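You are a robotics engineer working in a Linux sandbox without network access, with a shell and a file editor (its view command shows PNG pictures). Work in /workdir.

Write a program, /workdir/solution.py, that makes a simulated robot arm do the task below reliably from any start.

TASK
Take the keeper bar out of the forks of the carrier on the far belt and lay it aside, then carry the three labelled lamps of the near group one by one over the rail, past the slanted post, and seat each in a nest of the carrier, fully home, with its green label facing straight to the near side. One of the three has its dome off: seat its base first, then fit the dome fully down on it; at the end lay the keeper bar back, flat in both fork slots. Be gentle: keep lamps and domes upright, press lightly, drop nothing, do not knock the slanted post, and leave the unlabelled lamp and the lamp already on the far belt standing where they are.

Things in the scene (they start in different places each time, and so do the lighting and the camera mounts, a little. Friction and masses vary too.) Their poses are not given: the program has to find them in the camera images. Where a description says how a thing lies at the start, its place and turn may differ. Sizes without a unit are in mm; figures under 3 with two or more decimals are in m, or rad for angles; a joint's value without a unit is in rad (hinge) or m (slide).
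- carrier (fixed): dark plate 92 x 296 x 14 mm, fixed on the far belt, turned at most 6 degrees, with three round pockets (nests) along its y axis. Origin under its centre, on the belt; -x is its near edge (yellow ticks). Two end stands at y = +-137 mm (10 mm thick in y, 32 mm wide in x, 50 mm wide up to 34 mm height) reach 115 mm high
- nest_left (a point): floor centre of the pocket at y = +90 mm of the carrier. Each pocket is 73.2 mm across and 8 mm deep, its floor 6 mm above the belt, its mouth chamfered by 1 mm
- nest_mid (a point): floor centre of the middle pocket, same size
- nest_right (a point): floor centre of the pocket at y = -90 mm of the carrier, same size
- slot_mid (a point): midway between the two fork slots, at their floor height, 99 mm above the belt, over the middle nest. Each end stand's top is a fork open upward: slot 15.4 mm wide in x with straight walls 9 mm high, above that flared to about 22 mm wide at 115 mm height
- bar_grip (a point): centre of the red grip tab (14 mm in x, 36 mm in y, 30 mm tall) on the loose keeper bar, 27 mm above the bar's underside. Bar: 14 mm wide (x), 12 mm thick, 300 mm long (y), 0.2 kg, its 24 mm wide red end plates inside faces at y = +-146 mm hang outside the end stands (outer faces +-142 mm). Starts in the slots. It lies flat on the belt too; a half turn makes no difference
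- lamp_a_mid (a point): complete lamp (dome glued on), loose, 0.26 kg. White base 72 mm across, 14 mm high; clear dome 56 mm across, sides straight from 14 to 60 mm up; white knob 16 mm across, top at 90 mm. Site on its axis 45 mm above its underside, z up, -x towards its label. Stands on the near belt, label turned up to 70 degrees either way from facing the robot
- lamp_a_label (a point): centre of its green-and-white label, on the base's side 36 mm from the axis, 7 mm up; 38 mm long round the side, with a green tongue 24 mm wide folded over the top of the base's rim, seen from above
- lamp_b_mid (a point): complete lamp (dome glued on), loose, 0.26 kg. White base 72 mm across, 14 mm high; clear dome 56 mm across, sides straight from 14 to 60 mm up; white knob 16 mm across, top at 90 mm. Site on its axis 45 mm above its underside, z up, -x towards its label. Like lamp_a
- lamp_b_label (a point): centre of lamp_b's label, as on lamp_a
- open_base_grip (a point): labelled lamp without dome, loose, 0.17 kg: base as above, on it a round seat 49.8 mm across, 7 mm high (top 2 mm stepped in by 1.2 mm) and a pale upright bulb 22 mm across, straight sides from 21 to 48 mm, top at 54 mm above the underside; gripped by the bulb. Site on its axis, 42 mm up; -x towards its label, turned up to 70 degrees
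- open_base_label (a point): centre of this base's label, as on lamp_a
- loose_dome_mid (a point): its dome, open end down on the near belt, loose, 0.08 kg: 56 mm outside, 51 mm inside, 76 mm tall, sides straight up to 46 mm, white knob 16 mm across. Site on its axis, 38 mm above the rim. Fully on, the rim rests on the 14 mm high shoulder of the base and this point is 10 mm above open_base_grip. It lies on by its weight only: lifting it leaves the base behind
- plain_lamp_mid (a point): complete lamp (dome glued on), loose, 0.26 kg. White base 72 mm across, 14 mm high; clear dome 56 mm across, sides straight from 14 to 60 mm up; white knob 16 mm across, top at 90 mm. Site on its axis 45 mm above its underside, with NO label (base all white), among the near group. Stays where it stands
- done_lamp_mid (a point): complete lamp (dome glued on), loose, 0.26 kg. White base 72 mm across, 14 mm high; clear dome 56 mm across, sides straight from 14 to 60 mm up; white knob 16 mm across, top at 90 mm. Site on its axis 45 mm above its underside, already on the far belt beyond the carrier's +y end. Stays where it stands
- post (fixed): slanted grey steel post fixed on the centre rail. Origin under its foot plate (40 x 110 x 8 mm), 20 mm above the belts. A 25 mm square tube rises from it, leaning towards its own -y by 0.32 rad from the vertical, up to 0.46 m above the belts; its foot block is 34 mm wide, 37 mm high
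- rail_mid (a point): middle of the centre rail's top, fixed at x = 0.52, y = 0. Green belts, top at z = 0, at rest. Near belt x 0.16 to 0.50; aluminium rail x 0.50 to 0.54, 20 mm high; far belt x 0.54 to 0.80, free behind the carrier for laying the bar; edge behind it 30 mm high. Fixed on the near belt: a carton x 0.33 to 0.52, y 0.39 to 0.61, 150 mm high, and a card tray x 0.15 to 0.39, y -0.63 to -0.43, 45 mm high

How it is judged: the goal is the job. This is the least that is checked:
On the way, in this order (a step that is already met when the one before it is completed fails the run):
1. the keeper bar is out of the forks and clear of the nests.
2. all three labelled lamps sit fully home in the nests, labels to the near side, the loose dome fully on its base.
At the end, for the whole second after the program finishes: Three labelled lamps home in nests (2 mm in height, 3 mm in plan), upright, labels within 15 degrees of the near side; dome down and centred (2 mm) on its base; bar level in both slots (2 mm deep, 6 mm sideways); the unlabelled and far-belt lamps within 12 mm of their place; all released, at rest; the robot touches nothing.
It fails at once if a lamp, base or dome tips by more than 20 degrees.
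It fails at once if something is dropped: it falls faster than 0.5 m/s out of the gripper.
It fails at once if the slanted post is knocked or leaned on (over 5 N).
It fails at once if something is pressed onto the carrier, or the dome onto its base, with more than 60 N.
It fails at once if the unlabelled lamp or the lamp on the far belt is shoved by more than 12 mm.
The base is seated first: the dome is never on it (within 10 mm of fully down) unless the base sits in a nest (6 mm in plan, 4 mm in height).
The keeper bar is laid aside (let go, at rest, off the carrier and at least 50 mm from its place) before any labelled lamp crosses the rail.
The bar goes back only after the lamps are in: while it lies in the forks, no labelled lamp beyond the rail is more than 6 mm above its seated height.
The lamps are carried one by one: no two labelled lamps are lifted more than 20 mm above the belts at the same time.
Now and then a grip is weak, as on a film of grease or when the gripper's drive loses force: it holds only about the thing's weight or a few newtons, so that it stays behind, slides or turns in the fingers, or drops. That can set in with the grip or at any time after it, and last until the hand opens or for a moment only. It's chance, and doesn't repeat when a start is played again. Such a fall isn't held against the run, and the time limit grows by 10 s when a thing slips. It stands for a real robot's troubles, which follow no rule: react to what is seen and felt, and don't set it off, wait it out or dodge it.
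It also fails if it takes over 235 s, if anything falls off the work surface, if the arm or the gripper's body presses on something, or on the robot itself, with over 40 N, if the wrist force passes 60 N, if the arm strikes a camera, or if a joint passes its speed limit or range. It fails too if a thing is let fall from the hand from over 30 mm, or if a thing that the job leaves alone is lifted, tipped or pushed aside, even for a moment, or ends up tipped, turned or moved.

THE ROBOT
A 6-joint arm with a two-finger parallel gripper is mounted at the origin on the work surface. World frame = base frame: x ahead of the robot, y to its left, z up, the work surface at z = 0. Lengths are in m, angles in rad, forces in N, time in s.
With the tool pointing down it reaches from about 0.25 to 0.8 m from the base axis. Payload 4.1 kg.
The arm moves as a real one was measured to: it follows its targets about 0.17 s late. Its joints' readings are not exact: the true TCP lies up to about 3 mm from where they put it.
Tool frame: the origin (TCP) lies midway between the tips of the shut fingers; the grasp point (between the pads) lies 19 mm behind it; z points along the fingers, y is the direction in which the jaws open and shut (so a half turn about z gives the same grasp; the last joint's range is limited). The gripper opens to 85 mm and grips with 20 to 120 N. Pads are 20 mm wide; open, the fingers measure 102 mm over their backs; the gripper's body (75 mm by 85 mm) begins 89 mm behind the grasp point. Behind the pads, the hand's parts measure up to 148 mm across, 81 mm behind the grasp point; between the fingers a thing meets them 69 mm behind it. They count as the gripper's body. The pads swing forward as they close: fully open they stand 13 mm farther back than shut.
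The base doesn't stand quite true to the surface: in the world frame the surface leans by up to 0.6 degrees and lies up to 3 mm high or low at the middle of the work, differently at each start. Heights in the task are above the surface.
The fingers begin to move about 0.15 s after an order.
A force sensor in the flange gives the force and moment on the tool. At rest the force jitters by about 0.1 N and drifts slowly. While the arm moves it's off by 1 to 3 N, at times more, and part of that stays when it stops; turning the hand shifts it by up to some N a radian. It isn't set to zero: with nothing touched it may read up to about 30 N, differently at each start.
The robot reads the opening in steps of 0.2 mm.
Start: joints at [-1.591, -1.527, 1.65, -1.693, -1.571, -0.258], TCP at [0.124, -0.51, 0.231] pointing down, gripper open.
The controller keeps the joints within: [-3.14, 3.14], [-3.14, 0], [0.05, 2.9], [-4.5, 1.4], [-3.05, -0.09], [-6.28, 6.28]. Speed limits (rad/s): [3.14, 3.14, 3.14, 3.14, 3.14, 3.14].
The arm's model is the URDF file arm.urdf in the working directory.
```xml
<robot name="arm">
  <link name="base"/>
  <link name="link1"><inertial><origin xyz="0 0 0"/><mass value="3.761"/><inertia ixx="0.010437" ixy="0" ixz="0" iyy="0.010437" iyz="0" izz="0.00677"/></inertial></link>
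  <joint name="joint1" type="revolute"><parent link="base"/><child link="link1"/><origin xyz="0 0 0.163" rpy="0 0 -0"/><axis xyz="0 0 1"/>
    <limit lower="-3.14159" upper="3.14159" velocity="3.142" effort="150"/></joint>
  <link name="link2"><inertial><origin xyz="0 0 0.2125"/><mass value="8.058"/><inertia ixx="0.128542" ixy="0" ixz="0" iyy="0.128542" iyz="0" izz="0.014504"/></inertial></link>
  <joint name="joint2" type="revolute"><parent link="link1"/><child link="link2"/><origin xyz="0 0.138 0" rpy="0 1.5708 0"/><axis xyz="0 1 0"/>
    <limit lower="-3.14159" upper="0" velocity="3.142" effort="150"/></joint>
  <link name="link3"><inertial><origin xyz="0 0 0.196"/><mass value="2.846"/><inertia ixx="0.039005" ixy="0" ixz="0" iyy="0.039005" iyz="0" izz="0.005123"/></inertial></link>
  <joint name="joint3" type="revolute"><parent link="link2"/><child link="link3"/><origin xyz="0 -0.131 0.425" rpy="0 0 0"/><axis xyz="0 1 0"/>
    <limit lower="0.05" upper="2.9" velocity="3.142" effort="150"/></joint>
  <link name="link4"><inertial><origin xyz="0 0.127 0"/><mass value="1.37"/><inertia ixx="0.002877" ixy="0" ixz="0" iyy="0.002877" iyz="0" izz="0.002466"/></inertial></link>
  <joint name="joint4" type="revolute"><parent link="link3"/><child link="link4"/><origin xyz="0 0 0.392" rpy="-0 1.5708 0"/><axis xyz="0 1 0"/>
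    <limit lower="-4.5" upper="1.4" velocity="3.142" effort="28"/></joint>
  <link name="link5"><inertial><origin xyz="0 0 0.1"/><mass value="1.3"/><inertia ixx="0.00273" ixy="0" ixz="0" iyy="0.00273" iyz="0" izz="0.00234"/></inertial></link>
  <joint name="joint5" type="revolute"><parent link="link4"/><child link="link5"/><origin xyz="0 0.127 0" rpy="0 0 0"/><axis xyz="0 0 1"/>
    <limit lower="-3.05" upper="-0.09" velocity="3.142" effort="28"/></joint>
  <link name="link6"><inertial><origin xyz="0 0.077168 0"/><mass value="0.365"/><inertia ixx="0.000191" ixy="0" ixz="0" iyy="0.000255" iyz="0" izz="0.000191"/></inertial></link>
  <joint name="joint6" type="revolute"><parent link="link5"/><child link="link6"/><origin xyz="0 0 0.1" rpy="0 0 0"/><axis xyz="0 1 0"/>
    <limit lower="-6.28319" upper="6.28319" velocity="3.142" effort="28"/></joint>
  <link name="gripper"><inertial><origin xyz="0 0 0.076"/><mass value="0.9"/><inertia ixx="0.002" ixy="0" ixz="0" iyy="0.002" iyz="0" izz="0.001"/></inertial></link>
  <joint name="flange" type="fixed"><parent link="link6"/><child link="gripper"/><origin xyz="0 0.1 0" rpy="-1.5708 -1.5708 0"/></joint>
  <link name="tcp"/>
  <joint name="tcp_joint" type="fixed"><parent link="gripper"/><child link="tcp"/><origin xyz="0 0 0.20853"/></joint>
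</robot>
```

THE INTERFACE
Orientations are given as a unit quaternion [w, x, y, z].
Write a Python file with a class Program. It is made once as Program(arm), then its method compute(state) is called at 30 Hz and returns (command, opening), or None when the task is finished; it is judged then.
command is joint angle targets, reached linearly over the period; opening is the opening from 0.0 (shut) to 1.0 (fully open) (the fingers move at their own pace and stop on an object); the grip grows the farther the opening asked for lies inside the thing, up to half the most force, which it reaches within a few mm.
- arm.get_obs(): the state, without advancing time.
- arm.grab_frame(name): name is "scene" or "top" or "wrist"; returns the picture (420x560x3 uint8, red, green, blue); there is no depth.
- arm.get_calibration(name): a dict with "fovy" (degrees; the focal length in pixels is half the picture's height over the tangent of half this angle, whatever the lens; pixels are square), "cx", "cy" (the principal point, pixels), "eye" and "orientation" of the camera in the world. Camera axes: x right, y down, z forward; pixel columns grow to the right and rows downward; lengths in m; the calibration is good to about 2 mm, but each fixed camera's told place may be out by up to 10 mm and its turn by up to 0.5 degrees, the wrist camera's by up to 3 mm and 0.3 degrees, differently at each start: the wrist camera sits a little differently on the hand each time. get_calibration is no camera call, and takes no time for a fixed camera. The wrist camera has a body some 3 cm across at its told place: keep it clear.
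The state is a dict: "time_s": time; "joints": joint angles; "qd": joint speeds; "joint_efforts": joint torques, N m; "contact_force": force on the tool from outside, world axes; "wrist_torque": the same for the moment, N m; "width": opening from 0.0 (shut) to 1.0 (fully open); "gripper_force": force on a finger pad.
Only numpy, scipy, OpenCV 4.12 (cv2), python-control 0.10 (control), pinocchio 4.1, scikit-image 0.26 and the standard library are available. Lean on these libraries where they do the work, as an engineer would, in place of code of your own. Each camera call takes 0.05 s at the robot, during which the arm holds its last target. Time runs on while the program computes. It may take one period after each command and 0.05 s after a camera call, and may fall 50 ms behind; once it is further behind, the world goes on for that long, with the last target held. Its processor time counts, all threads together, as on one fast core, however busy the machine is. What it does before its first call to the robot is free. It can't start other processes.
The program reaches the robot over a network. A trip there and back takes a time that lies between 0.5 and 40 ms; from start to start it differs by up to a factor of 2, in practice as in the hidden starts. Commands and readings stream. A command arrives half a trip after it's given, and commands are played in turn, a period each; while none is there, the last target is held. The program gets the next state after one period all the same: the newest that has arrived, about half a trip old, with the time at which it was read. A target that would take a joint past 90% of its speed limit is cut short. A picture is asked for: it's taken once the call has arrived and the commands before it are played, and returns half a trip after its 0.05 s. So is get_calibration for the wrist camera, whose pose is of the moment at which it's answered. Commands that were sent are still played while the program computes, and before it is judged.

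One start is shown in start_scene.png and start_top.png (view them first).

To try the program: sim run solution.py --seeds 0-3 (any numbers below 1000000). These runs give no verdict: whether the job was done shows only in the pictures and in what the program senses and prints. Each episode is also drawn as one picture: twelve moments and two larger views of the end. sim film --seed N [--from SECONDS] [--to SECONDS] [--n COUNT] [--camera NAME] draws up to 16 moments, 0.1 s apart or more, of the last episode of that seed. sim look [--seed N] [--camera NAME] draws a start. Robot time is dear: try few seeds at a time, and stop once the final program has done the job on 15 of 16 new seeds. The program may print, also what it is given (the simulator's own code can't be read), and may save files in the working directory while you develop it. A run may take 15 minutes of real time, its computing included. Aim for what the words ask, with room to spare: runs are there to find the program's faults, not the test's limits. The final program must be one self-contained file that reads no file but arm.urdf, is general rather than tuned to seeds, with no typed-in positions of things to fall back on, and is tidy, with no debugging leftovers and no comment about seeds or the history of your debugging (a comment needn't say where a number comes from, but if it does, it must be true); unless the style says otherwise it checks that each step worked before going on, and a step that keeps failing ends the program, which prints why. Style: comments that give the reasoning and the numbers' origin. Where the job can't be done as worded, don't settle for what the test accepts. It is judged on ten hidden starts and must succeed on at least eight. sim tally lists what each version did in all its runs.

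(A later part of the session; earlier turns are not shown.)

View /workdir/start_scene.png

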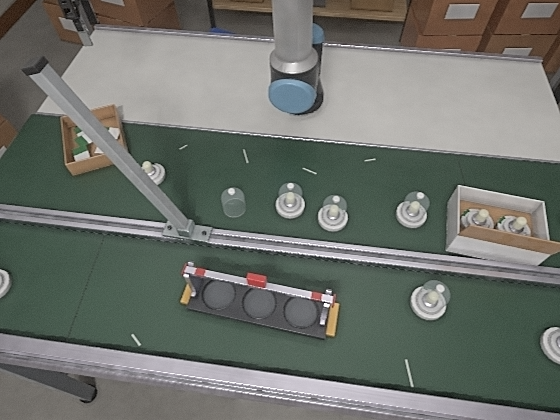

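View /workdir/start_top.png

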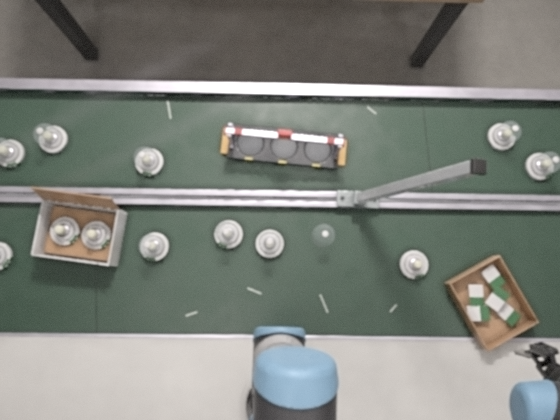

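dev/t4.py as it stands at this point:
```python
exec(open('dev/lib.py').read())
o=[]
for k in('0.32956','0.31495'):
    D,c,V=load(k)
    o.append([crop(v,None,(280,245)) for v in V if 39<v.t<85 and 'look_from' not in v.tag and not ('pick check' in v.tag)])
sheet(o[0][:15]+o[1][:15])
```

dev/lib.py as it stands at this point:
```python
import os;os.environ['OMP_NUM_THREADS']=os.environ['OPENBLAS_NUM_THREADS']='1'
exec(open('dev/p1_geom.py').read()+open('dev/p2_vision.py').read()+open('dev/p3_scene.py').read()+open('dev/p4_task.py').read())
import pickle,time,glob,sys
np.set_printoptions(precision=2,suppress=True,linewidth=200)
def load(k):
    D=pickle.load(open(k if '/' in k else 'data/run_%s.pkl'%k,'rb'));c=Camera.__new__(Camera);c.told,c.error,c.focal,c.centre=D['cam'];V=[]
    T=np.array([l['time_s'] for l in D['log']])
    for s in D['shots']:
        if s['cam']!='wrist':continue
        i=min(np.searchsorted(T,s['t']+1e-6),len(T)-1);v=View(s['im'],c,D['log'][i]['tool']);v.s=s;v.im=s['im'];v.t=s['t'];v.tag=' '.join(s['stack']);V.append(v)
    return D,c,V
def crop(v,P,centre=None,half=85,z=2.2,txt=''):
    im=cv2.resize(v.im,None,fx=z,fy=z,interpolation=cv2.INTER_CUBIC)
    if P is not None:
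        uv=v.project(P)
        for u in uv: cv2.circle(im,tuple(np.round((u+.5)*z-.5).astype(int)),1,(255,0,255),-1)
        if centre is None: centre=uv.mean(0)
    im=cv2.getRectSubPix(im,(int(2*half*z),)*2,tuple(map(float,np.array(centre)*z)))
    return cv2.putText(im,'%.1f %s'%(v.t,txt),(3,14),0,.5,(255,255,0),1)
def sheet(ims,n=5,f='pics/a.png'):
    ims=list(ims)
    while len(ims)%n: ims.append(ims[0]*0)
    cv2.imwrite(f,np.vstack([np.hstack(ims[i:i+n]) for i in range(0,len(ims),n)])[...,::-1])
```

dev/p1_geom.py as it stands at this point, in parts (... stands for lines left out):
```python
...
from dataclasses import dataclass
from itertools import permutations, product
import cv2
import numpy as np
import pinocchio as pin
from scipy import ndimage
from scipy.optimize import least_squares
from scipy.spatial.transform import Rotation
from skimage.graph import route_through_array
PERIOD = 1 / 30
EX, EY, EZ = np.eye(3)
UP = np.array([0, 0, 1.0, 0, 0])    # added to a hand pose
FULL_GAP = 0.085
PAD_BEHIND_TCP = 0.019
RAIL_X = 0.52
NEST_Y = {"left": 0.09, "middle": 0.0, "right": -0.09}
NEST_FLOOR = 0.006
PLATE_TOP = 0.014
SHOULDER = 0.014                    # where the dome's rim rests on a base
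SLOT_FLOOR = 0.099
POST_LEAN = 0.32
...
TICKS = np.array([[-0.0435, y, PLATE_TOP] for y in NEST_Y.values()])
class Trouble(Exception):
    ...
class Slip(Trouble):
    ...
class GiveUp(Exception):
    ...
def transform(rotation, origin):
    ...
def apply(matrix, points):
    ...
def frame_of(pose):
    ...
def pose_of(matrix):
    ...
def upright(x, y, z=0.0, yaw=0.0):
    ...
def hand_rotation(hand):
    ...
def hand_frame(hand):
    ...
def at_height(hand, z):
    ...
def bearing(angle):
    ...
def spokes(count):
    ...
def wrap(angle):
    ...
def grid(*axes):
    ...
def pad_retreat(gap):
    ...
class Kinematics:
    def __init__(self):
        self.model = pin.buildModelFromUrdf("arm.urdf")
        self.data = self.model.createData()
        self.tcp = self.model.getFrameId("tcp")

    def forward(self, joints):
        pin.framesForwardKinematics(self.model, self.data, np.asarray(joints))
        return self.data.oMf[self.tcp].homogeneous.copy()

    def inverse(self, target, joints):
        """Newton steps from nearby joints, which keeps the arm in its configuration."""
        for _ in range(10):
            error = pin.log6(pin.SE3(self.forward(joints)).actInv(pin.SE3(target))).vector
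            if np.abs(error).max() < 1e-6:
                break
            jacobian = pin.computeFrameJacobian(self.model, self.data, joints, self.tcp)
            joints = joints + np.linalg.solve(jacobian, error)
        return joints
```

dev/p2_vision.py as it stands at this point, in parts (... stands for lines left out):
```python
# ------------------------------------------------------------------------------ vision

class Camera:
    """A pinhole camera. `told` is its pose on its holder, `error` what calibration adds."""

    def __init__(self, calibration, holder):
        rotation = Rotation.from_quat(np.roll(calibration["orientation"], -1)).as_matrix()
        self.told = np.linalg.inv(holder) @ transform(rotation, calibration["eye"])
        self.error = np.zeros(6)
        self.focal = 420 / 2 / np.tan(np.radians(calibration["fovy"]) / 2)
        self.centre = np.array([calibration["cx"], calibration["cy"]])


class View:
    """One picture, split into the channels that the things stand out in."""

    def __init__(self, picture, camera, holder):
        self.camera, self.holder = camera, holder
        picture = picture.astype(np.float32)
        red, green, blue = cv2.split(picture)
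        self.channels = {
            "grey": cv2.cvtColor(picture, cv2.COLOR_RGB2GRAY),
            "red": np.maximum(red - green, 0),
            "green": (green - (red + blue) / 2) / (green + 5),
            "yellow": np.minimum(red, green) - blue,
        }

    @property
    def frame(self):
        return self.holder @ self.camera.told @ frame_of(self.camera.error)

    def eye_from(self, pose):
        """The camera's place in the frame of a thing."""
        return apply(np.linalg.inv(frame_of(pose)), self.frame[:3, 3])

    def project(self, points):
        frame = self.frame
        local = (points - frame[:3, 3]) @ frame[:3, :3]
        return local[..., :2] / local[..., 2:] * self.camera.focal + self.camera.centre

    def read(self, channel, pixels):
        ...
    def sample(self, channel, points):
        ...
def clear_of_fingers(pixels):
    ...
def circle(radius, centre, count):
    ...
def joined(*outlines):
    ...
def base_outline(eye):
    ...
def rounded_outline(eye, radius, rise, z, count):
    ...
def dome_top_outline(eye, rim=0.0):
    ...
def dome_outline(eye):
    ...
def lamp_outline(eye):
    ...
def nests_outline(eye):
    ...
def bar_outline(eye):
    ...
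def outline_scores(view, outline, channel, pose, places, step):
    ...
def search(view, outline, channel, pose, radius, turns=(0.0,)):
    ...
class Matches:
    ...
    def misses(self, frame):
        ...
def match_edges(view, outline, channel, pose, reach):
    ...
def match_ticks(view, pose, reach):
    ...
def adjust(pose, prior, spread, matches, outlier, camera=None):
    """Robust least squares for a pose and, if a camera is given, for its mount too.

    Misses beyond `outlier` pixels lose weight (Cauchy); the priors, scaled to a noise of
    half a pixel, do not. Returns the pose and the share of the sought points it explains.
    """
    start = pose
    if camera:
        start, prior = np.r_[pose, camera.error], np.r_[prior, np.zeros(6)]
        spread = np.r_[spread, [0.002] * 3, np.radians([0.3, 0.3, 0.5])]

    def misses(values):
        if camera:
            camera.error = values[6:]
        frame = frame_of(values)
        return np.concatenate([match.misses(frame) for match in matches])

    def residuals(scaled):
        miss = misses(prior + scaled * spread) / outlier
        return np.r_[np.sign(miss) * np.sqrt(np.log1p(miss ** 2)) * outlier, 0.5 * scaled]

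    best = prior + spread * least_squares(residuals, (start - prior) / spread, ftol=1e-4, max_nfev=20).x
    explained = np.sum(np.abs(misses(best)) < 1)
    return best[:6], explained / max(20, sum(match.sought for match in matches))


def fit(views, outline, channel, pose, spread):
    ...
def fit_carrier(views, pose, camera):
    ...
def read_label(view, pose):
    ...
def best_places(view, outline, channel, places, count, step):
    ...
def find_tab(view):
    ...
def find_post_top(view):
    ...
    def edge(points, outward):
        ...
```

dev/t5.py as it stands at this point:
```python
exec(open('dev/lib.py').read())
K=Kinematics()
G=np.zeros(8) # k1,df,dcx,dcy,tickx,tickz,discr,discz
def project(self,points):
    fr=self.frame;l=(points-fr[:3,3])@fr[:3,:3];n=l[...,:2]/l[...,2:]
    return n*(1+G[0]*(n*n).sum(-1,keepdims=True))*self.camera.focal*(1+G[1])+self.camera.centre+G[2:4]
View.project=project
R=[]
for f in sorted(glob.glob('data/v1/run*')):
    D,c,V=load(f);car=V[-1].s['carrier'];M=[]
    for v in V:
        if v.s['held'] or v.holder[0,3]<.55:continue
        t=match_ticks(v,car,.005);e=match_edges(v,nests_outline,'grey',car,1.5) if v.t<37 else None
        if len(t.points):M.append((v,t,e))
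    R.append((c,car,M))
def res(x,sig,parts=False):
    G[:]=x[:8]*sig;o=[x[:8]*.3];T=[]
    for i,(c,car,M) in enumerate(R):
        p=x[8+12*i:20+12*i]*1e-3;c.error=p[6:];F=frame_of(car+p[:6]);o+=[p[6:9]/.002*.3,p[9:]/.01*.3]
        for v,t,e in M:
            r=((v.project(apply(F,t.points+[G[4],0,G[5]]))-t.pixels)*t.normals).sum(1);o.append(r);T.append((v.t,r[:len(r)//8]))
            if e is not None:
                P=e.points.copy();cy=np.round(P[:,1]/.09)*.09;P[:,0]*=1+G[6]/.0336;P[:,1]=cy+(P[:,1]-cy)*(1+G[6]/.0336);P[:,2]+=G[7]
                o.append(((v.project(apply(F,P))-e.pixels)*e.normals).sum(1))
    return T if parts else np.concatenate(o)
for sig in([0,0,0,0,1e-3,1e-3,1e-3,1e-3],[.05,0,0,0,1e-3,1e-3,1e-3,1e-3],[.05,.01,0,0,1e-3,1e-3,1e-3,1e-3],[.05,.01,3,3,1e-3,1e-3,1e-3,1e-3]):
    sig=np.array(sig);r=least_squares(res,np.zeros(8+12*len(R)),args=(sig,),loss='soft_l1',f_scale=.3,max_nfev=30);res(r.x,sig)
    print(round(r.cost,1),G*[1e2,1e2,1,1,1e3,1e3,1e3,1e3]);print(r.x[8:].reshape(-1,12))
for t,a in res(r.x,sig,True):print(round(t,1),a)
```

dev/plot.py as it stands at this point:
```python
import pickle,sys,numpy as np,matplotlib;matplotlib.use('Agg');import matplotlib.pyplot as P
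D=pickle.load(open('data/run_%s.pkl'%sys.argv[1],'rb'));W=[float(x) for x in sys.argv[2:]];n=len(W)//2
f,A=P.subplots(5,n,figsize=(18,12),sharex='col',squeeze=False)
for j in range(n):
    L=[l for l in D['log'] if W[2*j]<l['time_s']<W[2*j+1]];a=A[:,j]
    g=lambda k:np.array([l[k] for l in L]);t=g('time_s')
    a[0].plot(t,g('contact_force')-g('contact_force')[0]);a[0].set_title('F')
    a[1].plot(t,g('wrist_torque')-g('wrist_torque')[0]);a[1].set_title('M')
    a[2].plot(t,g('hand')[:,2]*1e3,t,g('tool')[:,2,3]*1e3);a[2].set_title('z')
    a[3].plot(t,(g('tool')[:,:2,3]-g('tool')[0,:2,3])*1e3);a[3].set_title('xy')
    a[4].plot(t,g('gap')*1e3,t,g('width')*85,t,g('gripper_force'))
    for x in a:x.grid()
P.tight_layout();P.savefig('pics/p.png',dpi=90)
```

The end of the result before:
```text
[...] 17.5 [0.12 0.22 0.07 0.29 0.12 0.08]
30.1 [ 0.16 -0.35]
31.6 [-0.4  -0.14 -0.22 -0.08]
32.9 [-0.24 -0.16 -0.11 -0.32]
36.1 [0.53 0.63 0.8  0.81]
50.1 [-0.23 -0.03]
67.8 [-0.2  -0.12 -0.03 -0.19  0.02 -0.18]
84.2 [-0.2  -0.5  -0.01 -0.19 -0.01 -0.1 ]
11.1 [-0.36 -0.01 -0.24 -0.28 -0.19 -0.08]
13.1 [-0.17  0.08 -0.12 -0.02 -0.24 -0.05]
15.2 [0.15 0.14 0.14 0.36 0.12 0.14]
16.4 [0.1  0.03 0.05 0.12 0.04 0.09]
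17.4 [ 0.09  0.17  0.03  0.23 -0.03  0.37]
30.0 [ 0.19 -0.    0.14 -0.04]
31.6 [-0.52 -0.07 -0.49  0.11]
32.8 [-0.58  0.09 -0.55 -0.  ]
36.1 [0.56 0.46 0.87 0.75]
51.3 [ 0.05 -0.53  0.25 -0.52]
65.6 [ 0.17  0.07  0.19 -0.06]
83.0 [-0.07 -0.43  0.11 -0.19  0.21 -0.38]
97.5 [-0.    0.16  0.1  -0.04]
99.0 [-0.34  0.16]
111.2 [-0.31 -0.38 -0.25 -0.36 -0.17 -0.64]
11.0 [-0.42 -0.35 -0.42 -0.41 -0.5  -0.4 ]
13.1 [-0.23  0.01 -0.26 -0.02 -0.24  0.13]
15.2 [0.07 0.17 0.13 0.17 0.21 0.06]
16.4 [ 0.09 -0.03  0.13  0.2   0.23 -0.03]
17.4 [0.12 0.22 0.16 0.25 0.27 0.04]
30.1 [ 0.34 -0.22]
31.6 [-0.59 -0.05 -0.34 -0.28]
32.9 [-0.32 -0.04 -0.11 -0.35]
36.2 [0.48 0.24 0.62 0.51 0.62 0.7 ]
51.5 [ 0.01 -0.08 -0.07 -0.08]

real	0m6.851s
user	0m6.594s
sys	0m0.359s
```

```bash
cd /workdir; cat > dev/t6.py <<'E'
exec(open('dev/lib.py').read())
K=Kinematics();R=[]
for f in sorted(glob.glob(sys.argv[1]+'/run*')):
    D,c,V=load(f);car=V[-1].s['carrier'];M=[]
    T=np.array([l['time_s'] for l in D['log']]);Q=np.array([l['joints'] for l in D['log']]);E=np.array([l['joint_efforts'] for l in D['log']])
    B=np.zeros_like(Q);b=5e-4
    for i in range(1,len(Q)):B[i]=np.clip(B[i-1]+Q[i]-Q[i-1],-b,b)
    for v in V:
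        if v.s['held'] or v.holder[0,3]<.55:continue
        i=min(np.searchsorted(T,v.t+1e-6),len(T)-1);v.q=Q[i];v.b=B[i]/b
        t=match_ticks(v,car,.005);e=match_edges(v,nests_outline,'grey',car,1.5) if v.t<37 else None
        if len(t.points):M.append((v,t,e))
    R.append((c,car,M))
def res(x,sb,sq,parts=False):
    o=[x[:6]*.3];T=[]
    for i,(c,car,M) in enumerate(R):
        p=x[6+18*i:24+18*i]*1e-3;c.error=p[6:12];F=frame_of(car+p[:6]);o+=[p[6:9]/.002*.3,p[9:12]/.01*.3,p[12:]/.002*.3]
        for v,t,e in M:
            v.holder=K.forward(v.q+p[12:]*sq+x[:6]*1e-3*sb*v.b)
            r=t.misses(F);o.append(r);T.append((v.t,r[:len(r)//8],v.b))
            if e is not None:o.append(e.misses(F))
    return T if parts else np.concatenate(o)
for a in((0,0),(0,1),(1,0),(1,1)):
    r=least_squares(res,np.zeros(6+18*len(R)),args=a,loss='soft_l1',f_scale=.3,max_nfev=30)
    print(a,round(r.cost,1),r.x[:6],np.concatenate([t[1] for t in res(r.x,*a,True)]).std());print(r.x[6:].reshape(-1,18))
for t,a,b in res(r.x,*a,True)[:27]:print(round(t,1),b.round(),a)
E
time python3 dev/t6.py data/v1
```

```text
(0, 0) 256.6 [0. 0. 0. 0. 0. 0.] 0.29008260478940084
[[ -0.15   0.09  -2.56   1.32   1.16  -3.11  -2.44  -2.11   2.03  -5.45   3.72  -8.76  -0.    -0.     0.     0.    -0.     0.  ]
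 [ -0.07   0.06   1.82   0.9    0.56  -2.39   0.2   -1.19  -2.14  -0.67   1.55 -10.7    0.     0.     0.     0.     0.     0.  ]
 [ -0.05   0.03   0.69   1.61   0.29  -0.89   0.47  -2.47  -1.59  -2.12   6.22  -6.87   0.     0.     0.     0.     0.     0.  ]]
(0, 1) 196.6 [0. 0. 0. 0. 0. 0.] 0.10142283978250316
[[ 1.22 -1.17 -2.8  -1.2   1.92 -4.72 -1.67 -1.29  1.23 -3.27  1.18 -7.26 -0.    2.09  0.3  -5.22 -2.04 -0.33]
 [ 1.5  -1.15 -1.17 -1.24  1.43 -3.11  0.62 -1.12 -0.37  1.01  0.19 -9.81 -0.    2.44 -0.03 -5.09 -2.21 -0.24]
 [ 0.79 -1.18  2.1  -0.55  2.64 -2.98  1.   -1.45 -3.57 -0.06  4.39 -5.11 -0.    0.54  1.44 -4.96 -2.43 -0.15]]
(1, 0) 239.7 [ 0.15 -0.39 -1.07 -1.46 -0.16 -0.23] 0.2376231052539539
[[ -0.1    0.05  -2.41   0.67  -1.58  -2.91  -2.52  -1.86   1.73  -4.76   4.1   -8.94  -0.    -0.    -0.     0.     0.    -0.  ]
 [ -0.03   0.05   1.39   0.22  -1.14  -2.34   0.08  -1.17  -1.87  -0.34   1.99 -10.67   0.    -0.    -0.    -0.    -0.     0.  ]
 [ -0.01   0.02  -1.27   0.11   0.36  -0.54   0.55  -2.78   0.21  -1.57   6.11  -7.44   0.     0.     0.     0.     0.     0.  ]]
(1, 1) 194.9 [-0.1  -0.11 -0.11 -0.07 -0.07  0.01] 0.09385220281032144
[[ 1.58 -1.43 -2.5  -1.61  0.44 -5.23 -1.59 -1.25  1.47 -2.95  0.87 -6.77 -0.    1.44 -0.   -5.57 -2.47 -0.31]
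 [ 1.79 -1.32 -1.59 -1.36 -0.68 -3.52  0.68 -1.23  0.62  1.39 -0.03 -9.43 -0.    1.61 -0.17 -5.35 -2.5  -0.23]
 [ 1.31 -1.44  0.36 -0.89  0.64 -3.52  1.03 -1.95 -0.82  0.39  4.21 -4.57  0.   -0.71  0.91 -5.16 -2.78 -0.14]]
11.1 [-1.  1. -1.  1.  0. -1.] [-0.13  0.06  0.01  0.11]
13.2 [-1.  1. -1.  1. -0.  1.] [ 0.04 -0.09 -0.03 -0.09  0.06 -0.06]
15.2 [-1. -1.  1. -1. -0.  1.] [ 0.02  0.05  0.05  0.02  0.08 -0.04]
16.4 [-1.  1. -1.  1.  0. -1.] [ 0.04 -0.06  0.07  0.08  0.11 -0.13]
17.5 [-1. -1.  1. -1.  1. -1.] [ 0.02  0.12 -0.02  0.14  0.02 -0.04]
30.1 [ 1. -1. -1.  1.  1.  1.] [-0.02 -0.13]
31.6 [ 1. -1.  1. -1. -1.  1.] [-0.13  0.01 -0.01  0.02]
32.9 [-1.  1. -1.  1. -1. -1.] [ 0.01 -0.05  0.05 -0.13]
36.1 [ 1. -1.  1. -1. -1. -1.] [0.06 0.4  0.12 0.18]
50.1 [-1. -1. -1.  1. -1.  1.] [-0.02 -0.02]
67.8 [-1. -1. -1.  1.  1.  1.] [-0.08  0.28  0.01 -0.04  0.01 -0.07]
84.2 [ 1. -1. -1.  1.  0.  1.] [-0.08 -0.02  0.01  0.05 -0.05  0.11]
11.1 [-1.  1. -1.  1.  0. -1.] [-0.07  0.13  0.01 -0.11  0.06  0.17]
13.1 [-1.  1. -1.  1.  0.  1.] [-0.02 -0.11 -0.02 -0.1  -0.04 -0.13]
15.2 [-1. -1.  1. -1.  0.  1.] [-0.04  0.11 -0.03  0.21 -0.04 -0.01]
16.4 [-1.  1. -1.  1.  0. -1.] [-0.01 -0.01 -0.04  0.02 -0.06 -0.03]
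17.4 [ 1. -1.  1. -1.  1. -1.] [-0.05 -0.03 -0.07 -0.02 -0.12  0.12]
30.0 [ 1. -1. -1.  1.  1.  1.] [-0.07 -0.01 -0.03  0.11]
31.6 [ 1. -1.  1. -1. -1.  1.] [-0.16  0.12 -0.18  0.22]
32.8 [-1.  1. -1.  1. -1. -1.] [-0.1   0.21 -0.16  0.13]
36.1 [ 1. -1.  1. -1. -1. -1.] [0.11 0.18 0.19 0.16]
51.3 [-1. -1. -1.  1.  1.  1.] [-0.03  0.13  0.07 -0.1 ]
65.6 [ 1. -1. -1.  1.  1. -1.] [ 0.11  0.07  0.11 -0.04]
83.0 [ 1. -1. -1.  1.  0.  1.] [-0.03 -0.03  0.05  0.02  0.07 -0.13]
97.5 [ 1. -1. -1.  1.  1. -1.] [ 0.04  0.05  0.08 -0.09]
99.0 [-1.  1. -1.  1.  1. -1.] [ 0.06 -0.14]
111.2 [-1. -1. -1.  1. -1. -1.] [ 0.    0.06  0.02  0.01  0.07 -0.21]

real	0m6.342s
user	0m6.166s
sys	0m0.295s
```

```bash
cd /workdir; python3 - <<'E'
s=open('dev/p1_geom.py').read()
s=s.replace('''        self.tcp = self.model.getFrameId("tcp")
''','''        self.tcp = self.model.getFrameId("tcp")
        self.offsets = np.zeros(6)      # true joint angles less their readings
''').replace("np.asarray(joints))","joints + self.offsets)").replace("self.data, joints, self.tcp)","self.data, joints + self.offsets, self.tcp)")
open('dev/p1_geom.py','w').write(s)
s=open('dev/p2_vision.py').read()
a=s.index("class Camera:");b=s.index("class View:")
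s=s[:a]+'''class Camera:
    """A fixed pinhole camera."""

    def __init__(self, calibration):
        rotation = Rotation.from_quat(np.roll(calibration["orientation"], -1)).as_matrix()
        self.told = transform(rotation, calibration["eye"])
        self.focal = 420 / 2 / np.tan(np.radians(calibration["fovy"]) / 2)
        self.centre = np.array([calibration["cx"], calibration["cy"]])

    def frame(self, joints):
        return self.told


class WristCamera(Camera):
    """Its pose has two sources of error: its mount on the hand, and the joints' readings."""
    # Expected sizes. 3 mrad in a joint is the 3 mm that the TCP may be out, at about 1 m.
    SPREAD = np.r_[[0.002] * 3, np.radians([0.3, 0.3, 0.5]), [0.003] * 6]

    def __init__(self, calibration, kinematics, joints):
        super().__init__(calibration)
        self.kinematics = kinematics
        self.mount = np.linalg.inv(kinematics.forward(joints)) @ self.told
        self.errors = np.zeros(12)

    def correct(self, errors):
        self.errors, self.kinematics.offsets = errors, errors[6:]

    def frame(self, joints):
        return self.kinematics.forward(joints) @ self.mount @ frame_of(self.errors)


'''+s[b:]
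s=s.replace('''    def __init__(self, picture, camera, holder):
        self.camera, self.holder = camera, holder''','''    def __init__(self, picture, camera, joints=None):
        self.camera, self.joints = camera, joints''').replace("self.holder @ self.camera.told @ frame_of(self.camera.error)","self.camera.frame(self.joints)")
s=s.replace('''        start, prior = np.r_[pose, camera.error], np.r_[prior, np.zeros(6)]
        spread = np.r_[spread, [0.002] * 3, np.radians([0.3, 0.3, 0.5])]''','''        start, prior = np.r_[pose, camera.errors], np.r_[prior, 0 * camera.errors]
        spread = np.r_[spread, camera.SPREAD]''').replace("camera.error = values[6:]","camera.correct(values[6:])")
open('dev/p2_vision.py','w').write(s)
s=open('dev/lib.py').read()
a=s.index("def load");b=s.index("def crop")
s=s[:a]+'''def load(k):
    D=pickle.load(open(k if '/' in k else 'data/run_%s.pkl'%k,'rb'));c=WristCamera.__new__(WristCamera);c.kinematics=Kinematics();c.mount,e,c.focal,c.centre=D['cam'];V=[]
    c.correct(np.r_[e,np.zeros(12-len(e))])
    T=np.array([l['time_s'] for l in D['log']])
    for s in D['shots']:
        if s['cam']!='wrist':continue
        i=min(np.searchsorted(T,s['t']+1e-6),len(T)-1);v=View(s['im'],c,D['log'][i]['joints']);v.s=s;v.im=s['im'];v.t=s['t'];v.tag=' '.join(s['stack']);V.append(v)
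    D['car']=V[-1].s['carrier']
    if len(e)==6: D['car']=fit_carrier([v for v in V[5:9]+[v for v in V if 'measure_nests' in v.tag]],D['car'],c)[0]
    return D,c,V
'''+s[b:]
open('dev/lib.py','w').write(s)
E
cat > dev/t7.py <<'E'
exec(open('dev/lib.py').read())
import matplotlib;matplotlib.use('Agg');import matplotlib.pyplot as P
f,A=P.subplots(9,1,figsize=(20,16));k=0
for fn in sorted(glob.glob('data/v1/run*')):
    D,c,V=load(fn);car=D['car'];print(car*1e3,c.errors*1e3)
    for v,z in((V[6],.111),(V[8],.111),(V[8],.141)):
        xs=np.arange(-.02,.02,.0002);ys=np.arange(-.16,.16,.0002)
        uv=v.project(apply(frame_of(car),grid(xs,ys,[z]))).reshape(len(xs),len(ys),2).astype('f4')
        A[k].imshow(cv2.remap(v.im,uv,None,cv2.INTER_CUBIC),extent=(-160,160,20,-20));A[k].set_xticks(range(-160,161,10));k+=1
        r=v.read('red',uv)[85:115].mean(0);print(ys[1:][np.diff(r>50)!=0]*1e3)
P.tight_layout();P.savefig('pics/p.png',dpi=95)
E
python3 dev/t7.py
```

View /workdir/pics/p.png

```text
[627.72 -39.77  -1.58  -0.74   0.22  56.44] [-1.57 -0.78 -0.6  -3.02  0.88 -6.79 -0.03  1.07  1.61 -5.65 -2.22 -1.08]
[-146.6 -144.  -122.6 -103.4  -20.8   19.6  106.8  126.   147.8  150.2]
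[-107.  -103.6  -26.8   17.6  107.   126.2]
[-84.6 -82.2 -14.6  24.  102.6 119.6]
[630.35  13.09  -1.26   0.13  -2.78  57.88] [ 0.66 -0.96 -0.55  1.24  0.03 -9.23 -0.04  2.01  0.43 -5.33 -1.83 -0.96]
[-148.8 -145.8 -124.8 -105.2  -22.2   17.6  104.6  124.2  145.   148.4]
[-120.6 -105.2  -28.2   12.   104.6  124.2]
[-98.4 -85.  -17.2  18.   99.  116.2]
[655.52 -32.51  -1.77   5.73  -0.66 -70.61] [ 1.13 -1.93 -0.92  0.48  3.84 -4.02  0.08  0.3   1.11 -5.46 -2.57 -0.58]
[-149.8 -147.2 -125.6 -106.8  -23.6   16.6  103.8  123.4  144.6  147.4]
[-112.8 -106.8  -30.    13.4  104.   123.2]
[-90.6 -85.2 -17.8  20.   99.8 116.6]
```

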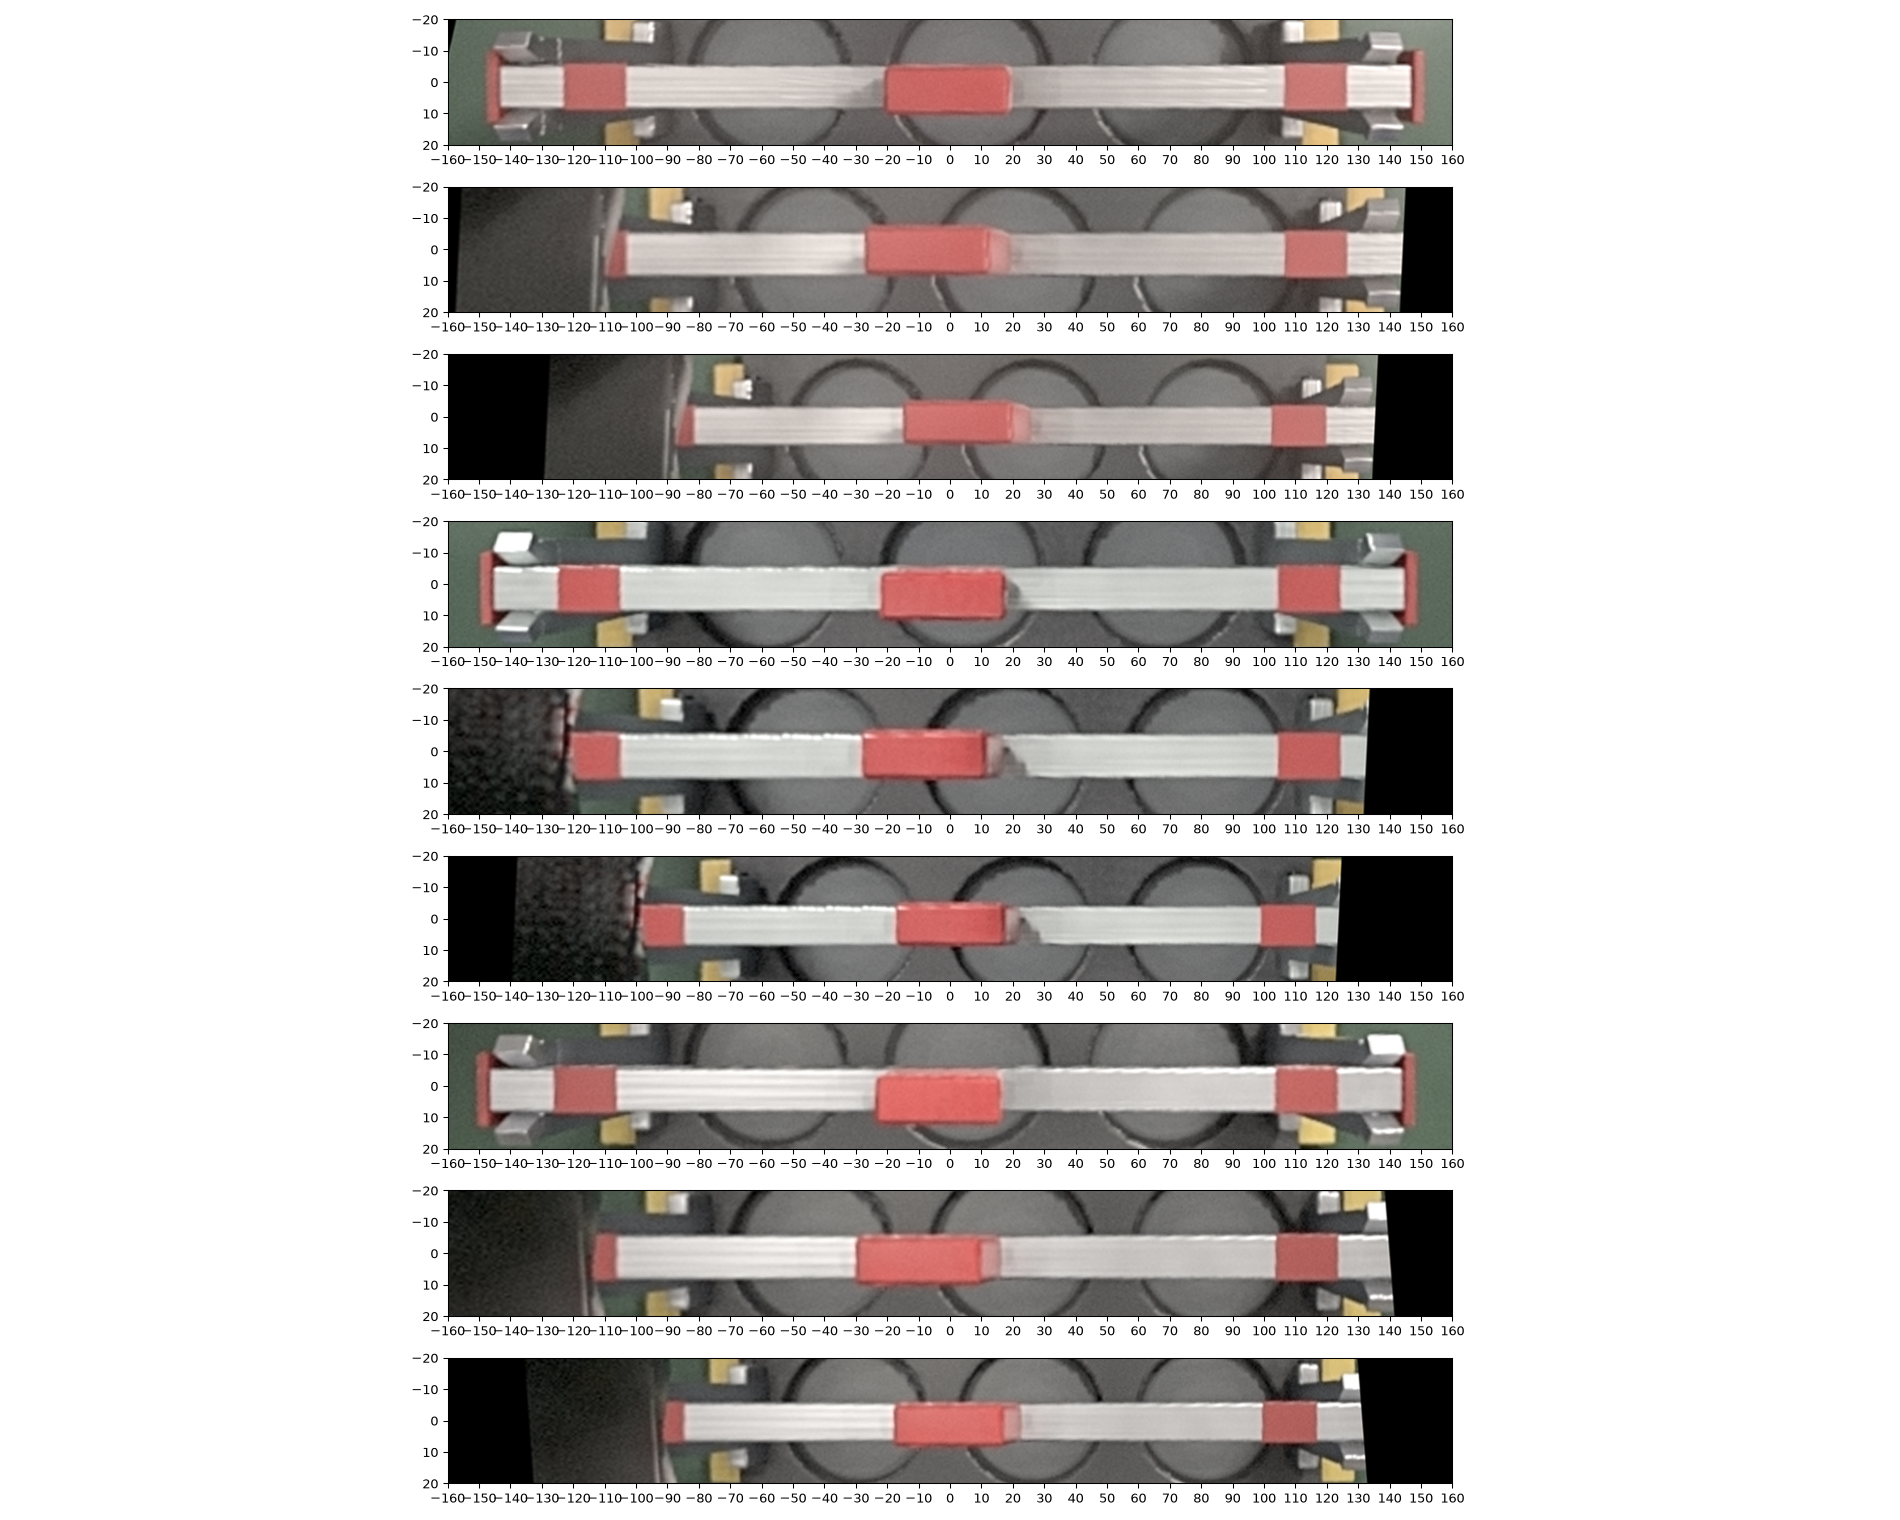

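```bash
cd /workdir; cat > dev/t8.py <<'E'
exec(open('dev/lib.py').read())
import matplotlib;matplotlib.use('Agg');import matplotlib.pyplot as PL
# top r, top z, bottom r, bottom z, dome r, rise, dome z, knob r, knob rise, knob z, rim r, rim z
G0=np.array([35.6,13.5,35.8,.5,28,22,46,8,4,73,28,0.])
def model(G,kind,eye,seated):
    G=G*1e-3;o=[];U=spokes(72)
    if kind!='dome':
        h=eye[2]-.007;d=U@eye-.036;w=.014*d/(h*h+d*d)*368
        o+=[(G[0]*U+G[1]*EZ,U,(w<.3)|((w>2.8)&(not seated)),0),(G[2]*U+G[3]*EZ,U,(w>2.8)&(not seated),1)]
    else: o+=[(G[10]*U+G[11]*EZ,U,np.ones(72,bool),4)]
    if kind!='open base':
        r=0 if kind=='dome' else .014
        P,N=rounded_outline(eye,G[4],G[5],G[6]+r,64);o+=[(P,N,P[:,2]>G[6]+r,2)]
        P,N=rounded_outline(eye,G[7],G[8],G[9]+r,24);o+=[(P,N,np.ones(24,bool),3)]
    return [np.concatenate([x[i] for x in o]) for i in range(3)]+[np.concatenate([np.full(len(x[0]),x[3]) for x in o])]
S=[];f,A=PL.subplots(3,2,figsize=(20,14))
for n,fn in enumerate(sorted(glob.glob(sys.argv[1]+'/run*'))):
    D,c,V=load(fn)
    if n<3:
      for v in [v for v in V if 'measure_nests' in v.tag]:
        e=v.eye_from(D['car']);y=np.round(e[1]/.09)*.09;r=np.arange(.028,.05,.0001)
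        for j,(a,b) in enumerate(((EX,EY),(EY,EX))):
            for sg,col in((1,'r'),(-1,'b')):
                an=np.linspace(-.15,.15,15)[:,None,None];P=[0,y,.0135]+r[:,None]*(sg*a*np.cos(an)+b*np.sin(an))
                A[n,j].plot(r*1e3,v.sample('grey',apply(frame_of(D['car']),P)).mean(0),col);A[n,j].grid(True)
    for k in range(5):
        name,p=V[10].s['things'][k];vs=[]
        for v in V:
            if v.s['held']==name and np.linalg.norm(v.s['tool'][:2,3]-p[:2])<.02:break
            u=v.project(p[:3])
            if not v.s['held'] and clear_of_fingers(u) and u[1]>60 and abs(u[0]-280)<190:vs.append(v)
        if len(vs)>1:S.append([name,p.copy(),vs,False,D['car']])
    for v in V:
        if 'job transfer look' in v.tag:
            for name,p in v.s['things'][:4]:
                if np.linalg.norm(v.s['tool'][:2,3]-p[:2])<.02 and abs(p[2]-D['car'][2]-.007)<.003 and not np.linalg.norm(v.s['things'][4][1][:2]-p[:2])<.02:
                    p=p.copy();p[2]=apply(frame_of(D['car']),np.array([0,p[1]-D['car'][1],.006]))[2];S.append([name,p,[v],True,D['car']])
PL.tight_layout();PL.savefig('pics/p.png',dpi=80)
G=G0.copy()
for reach in(5,3,2,1.3,1.3,1.3):
    M=[]
    for name,p,vs,seated,_ in S:
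        m=[]
        for v in vs:
            e=v.eye_from(p);P,N,ok,part=model(G,name,e,seated);t=match_edges(v,lambda e:(P[ok],N[ok]),'grey',p,reach)
            idx=np.linalg.norm(t.points[:,None]-P,axis=2).argmin(1)
            J=np.stack([model(G+d*.01,name,e,seated)[0][idx]-P[idx] for d in np.eye(12)],-1)/.01;m.append((t,J,part[idx]))
        M.append(m)
    def res(x,parts=False):
        o=[];pr=[(G+x[:12]-G0)*(.3 if reach<2.5 else 30)];pt=[]
        for i,((name,p,vs,seated,_),m) in enumerate(zip(S,M)):
            d=x[12+5*i:17+5*i]*1e-3;F=frame_of(p+np.r_[d,0]);pr+=[(p[3:5]+d[3:])/.005*.4,[d[2]*1e4*seated]]
            for t,J,part in m:o.append(((t.view.project(apply(F,t.points+J@x[:12]))-t.pixels)*t.normals).sum(1));pt.append(part)
        return (np.concatenate(o),np.concatenate(pt)) if parts else np.concatenate(o+pr)
    x=least_squares(res,np.zeros(12+5*len(S)),loss='cauchy',f_scale=reach/4,max_nfev=12).x;r,pt=res(x,True)
    G+=x[:12]
    for i,s in enumerate(S):s[1][:5]+=x[12+5*i:17+5*i]*1e-3
    print(G,[(int((pt==k).sum()),float(r[pt==k].std().round(2))) for k in range(5)])
for s in S:print(s[0],s[1]*1e3,len(s[2]),s[3],s[4][:5]*1e3)
E
time python3 dev/t8.py data/v1
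```

View /workdir/pics/p.png

```text
[35.83 12.23 32.95  0.5  27.99 22.   43.67  7.42  4.   73.   28.76  2.5 ] [(1772, 1.08), (331, 1.83), (970, 1.44), (632, 1.72), (523, 1.72)]
[35.81 12.07 32.41  0.5  27.99 22.   43.52  7.48  4.   73.   28.83  2.41] [(1716, 0.69), (327, 1.72), (954, 0.7), (651, 0.8), (512, 0.7)]
[35.71 13.9  34.63 11.47 27.83 20.34 45.99  7.52  2.79 74.71 28.81  3.96] [(1747, 0.55), (295, 0.71), (919, 0.43), (629, 0.56), (507, 0.5)]
[35.66 13.73 35.52 13.92 27.82 20.32 45.79  7.52  2.58 74.55 28.81  3.61] [(1664, 0.39), (290, 0.38), (889, 0.28), (614, 0.43), (495, 0.39)]
[35.66 13.72 35.68 14.31 27.82 20.21 45.83  7.52  2.54 74.53 28.81  3.64] [(1651, 0.38), (294, 0.38), (889, 0.28), (613, 0.43), (493, 0.39)]
[35.65 13.76 35.69 14.38 27.82 20.27 45.84  7.52  2.65 74.55 28.81  3.65] [(1650, 0.37), (307, 0.4), (888, 0.28), (613, 0.42), (493, 0.39)]
lamp [ 451.58   44.93   -1.76   -2.69   12.42 1326.45] 5 False [627.72 -39.77  -1.58  -0.74   0.22]
open base [ 345.73 -326.26    1.1    -5.41    5.11  157.08] 2 False [627.72 -39.77  -1.58  -0.74   0.22]
dome [ 420.35 -132.11   -0.72   -2.86    7.3    -0.  ] 3 False [627.72 -39.77  -1.58  -0.74   0.22]
open base [627.21 -40.3    4.43  -0.54   0.07  60.82] 1 True [627.72 -39.77  -1.58  -0.74   0.22]
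lamp [ 314.54  330.42   -1.27   -2.39    7.69 -418.88] 2 False [630.35  13.09  -1.26   0.13  -2.78]
lamp [429.62  17.13  -1.75   1.5    6.1  436.33] 4 False [630.35  13.09  -1.26   0.13  -2.78]
open base [ 410.92 -209.01   -0.62    2.03    2.78 -418.88] 2 False [630.35  13.09  -1.26   0.13  -2.78]
lamp [  343.45  -299.8     -1.06     1.58     6.11 -3141.59] 2 False [630.35  13.09  -1.26   0.13  -2.78]
dome [403.1  180.81  -2.03   3.98   7.38  -0.  ] 3 False [630.35  13.09  -1.26   0.13  -2.78]
lamp [635.2  -77.65   4.76  -3.1    6.81  60.93] 1 True [630.35  13.09  -1.26   0.13  -2.78]
lamp [  381.22   174.59    -0.2      1.51     9.94 -3141.59] 2 False [655.52 -32.51  -1.77   5.73  -0.66]
lamp [ 333.32 -263.37   -1.26    3.18    8.79  907.57] 2 False [655.52 -32.51  -1.77   5.73  -0.66]
lamp [ 400.53 -139.18   -1.19    6.14   10.32 1082.1 ] 3 False [655.52 -32.51  -1.77   5.73  -0.66]
open base [443.54  -6.16  -1.08   4.41  12.3  244.35] 4 False [655.52 -32.51  -1.77   5.73  -0.66]
dome [319.7  307.01   0.47   2.67   5.97  -0.  ] 2 False [655.52 -32.51  -1.77   5.73  -0.66]
open base [661.28  56.79   4.79   0.63   0.88 -66.93] 1 True [655.52 -32.51  -1.77   5.73  -0.66]

real	0m12.:00s
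user	0m12.562s
sys	0m0.410s
```

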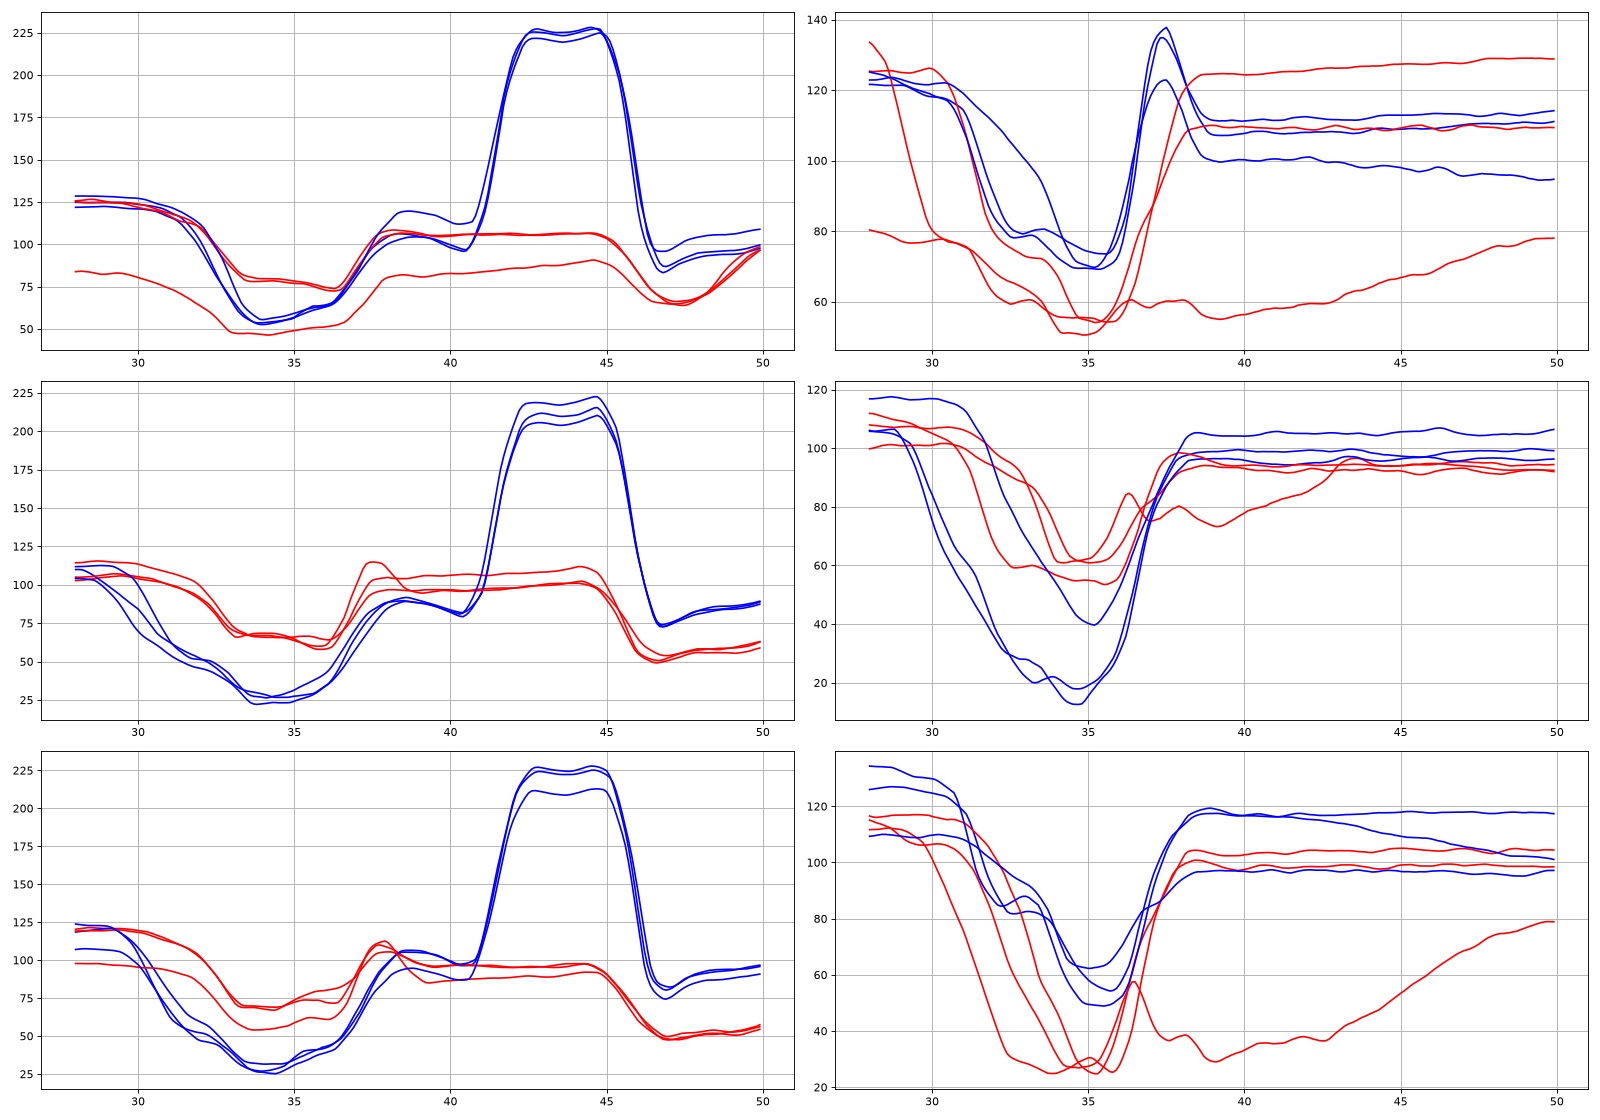

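```bash
cd /workdir; python3 - <<'E'
s=open('dev/t8.py').read()
s=s.replace("G0=np.array([35.6,13.5,35.8,.5,28,22,46,8,4,73,28,0.])","G0=np.array([35.65,13.8,28,4,27.8,20.3,45.8,7.5,2.6,74.5,28,0.])")
s=s.replace("(w<.3)|((w>2.8)&(not seated)),0),(G[2]*U+G[3]*EZ,U,(w>2.8)&(not seated),1)]","w<.3,0)]")
s=s.replace("np.ones(72,bool),4)]","U@eye>.028,4),(G[2]*U+G[3]*EZ,U,U@eye<.028,1)]").replace("for reach in(5,3,2,1.3,1.3,1.3)","for reach in(5,3,2.6,1.5,1.5)").replace("else 30)","else 3000*np.ones(12))").replace("x=least_squares(res,np.zeros(12+5*len(S)),loss='cauchy',f_scale=reach/4,max_nfev=12).x","mk=np.r_[np.full(12,reach<2.5),np.ones(5*len(S))];x=mk*least_squares(lambda x:res(x*mk),np.zeros(12+5*len(S)),loss='cauchy',f_scale=reach/4,max_nfev=12).x")
open('dev/t8.py','w').write(s)
E
python3 dev/t8.py data/v1
```

```text
[35.65 13.8  28.    4.   27.8  20.3  45.8   7.5   2.6  74.5  28.    0.  ] [(1443, 1.02), (302, 2.1), (985, 1.52), (622, 1.55), (230, 0.43)]
[35.65 13.8  28.    4.   27.8  20.3  45.8   7.5   2.6  74.5  28.    0.  ] [(1428, 0.61), (277, 0.95), (959, 0.67), (645, 0.79), (229, 0.42)]
[35.65 13.8  28.    4.   27.8  20.3  45.8   7.5   2.6  74.5  28.    0.  ] [(1422, 0.54), (275, 0.79), (945, 0.59), (636, 0.64), (227, 0.41)]
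[35.8  12.95 28.8   3.4  27.82 20.23 45.59  7.51  2.68 74.29 28.6   2.54] [(1383, 0.38), (236, 0.45), (898, 0.31), (624, 0.47), (227, 0.22)]
[35.8  13.06 28.98  3.25 27.82 20.17 45.72  7.52  2.57 74.4  28.61  2.65] [(1391, 0.39), (270, 0.49), (897, 0.31), (625, 0.48), (227, 0.22)]
lamp [ 451.55   44.91   -1.6    -3.15   12.73 1326.45] 5 False [627.72 -39.77  -1.58  -0.74   0.22]
open base [ 345.75 -326.2     1.29    0.75    1.31  157.08] 2 False [627.72 -39.77  -1.58  -0.74   0.22]
dome [ 420.35 -132.11   -0.61   -3.16    7.46   -0.  ] 3 False [627.72 -39.77  -1.58  -0.74   0.22]
open base [627.14 -40.21   4.43  -0.96  -0.05  60.82] 1 True [627.72 -39.77  -1.58  -0.74   0.22]
lamp [ 314.53  330.5    -1.08   -0.99    7.76 -418.88] 2 False [630.35  13.09  -1.26   0.13  -2.78]
lamp [429.67  17.16  -1.62   2.17   5.65 436.33] 4 False [630.35  13.09  -1.26   0.13  -2.78]
open base [ 410.86 -209.     -0.21   -0.52   -1.98 -418.88] 2 False [630.35  13.09  -1.26   0.13  -2.78]
lamp [  343.43  -299.74    -0.99     2.88     5.82 -3141.59] 2 False [630.35  13.09  -1.26   0.13  -2.78]
dome [403.09 180.76  -1.85   2.95   7.73  -0.  ] 3 False [630.35  13.09  -1.26   0.13  -2.78]
lamp [635.11 -77.6    4.89  -2.38   7.63  60.93] 1 True [630.35  13.09  -1.26   0.13  -2.78]
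lamp [  381.05   174.57    -0.01     1.87    11.27 -3141.59] 2 False [655.52 -32.51  -1.77   5.73  -0.66]
lamp [ 333.33 -263.31   -1.12    3.88    8.69  907.57] 2 False [655.52 -32.51  -1.77   5.73  -0.66]
lamp [ 400.59 -139.16   -0.99    6.29    9.41 1082.1 ] 3 False [655.52 -32.51  -1.77   5.73  -0.66]
open base [443.54  -6.19  -0.5   18.94  28.76 244.35] 4 False [655.52 -32.51  -1.77   5.73  -0.66]
dome [319.72 306.93   0.66   1.62   5.62  -0.  ] 2 False [655.52 -32.51  -1.77   5.73  -0.66]
open base [661.27  56.9    4.78   0.43   0.88 -66.93] 1 True [655.52 -32.51  -1.77   5.73  -0.66]
```

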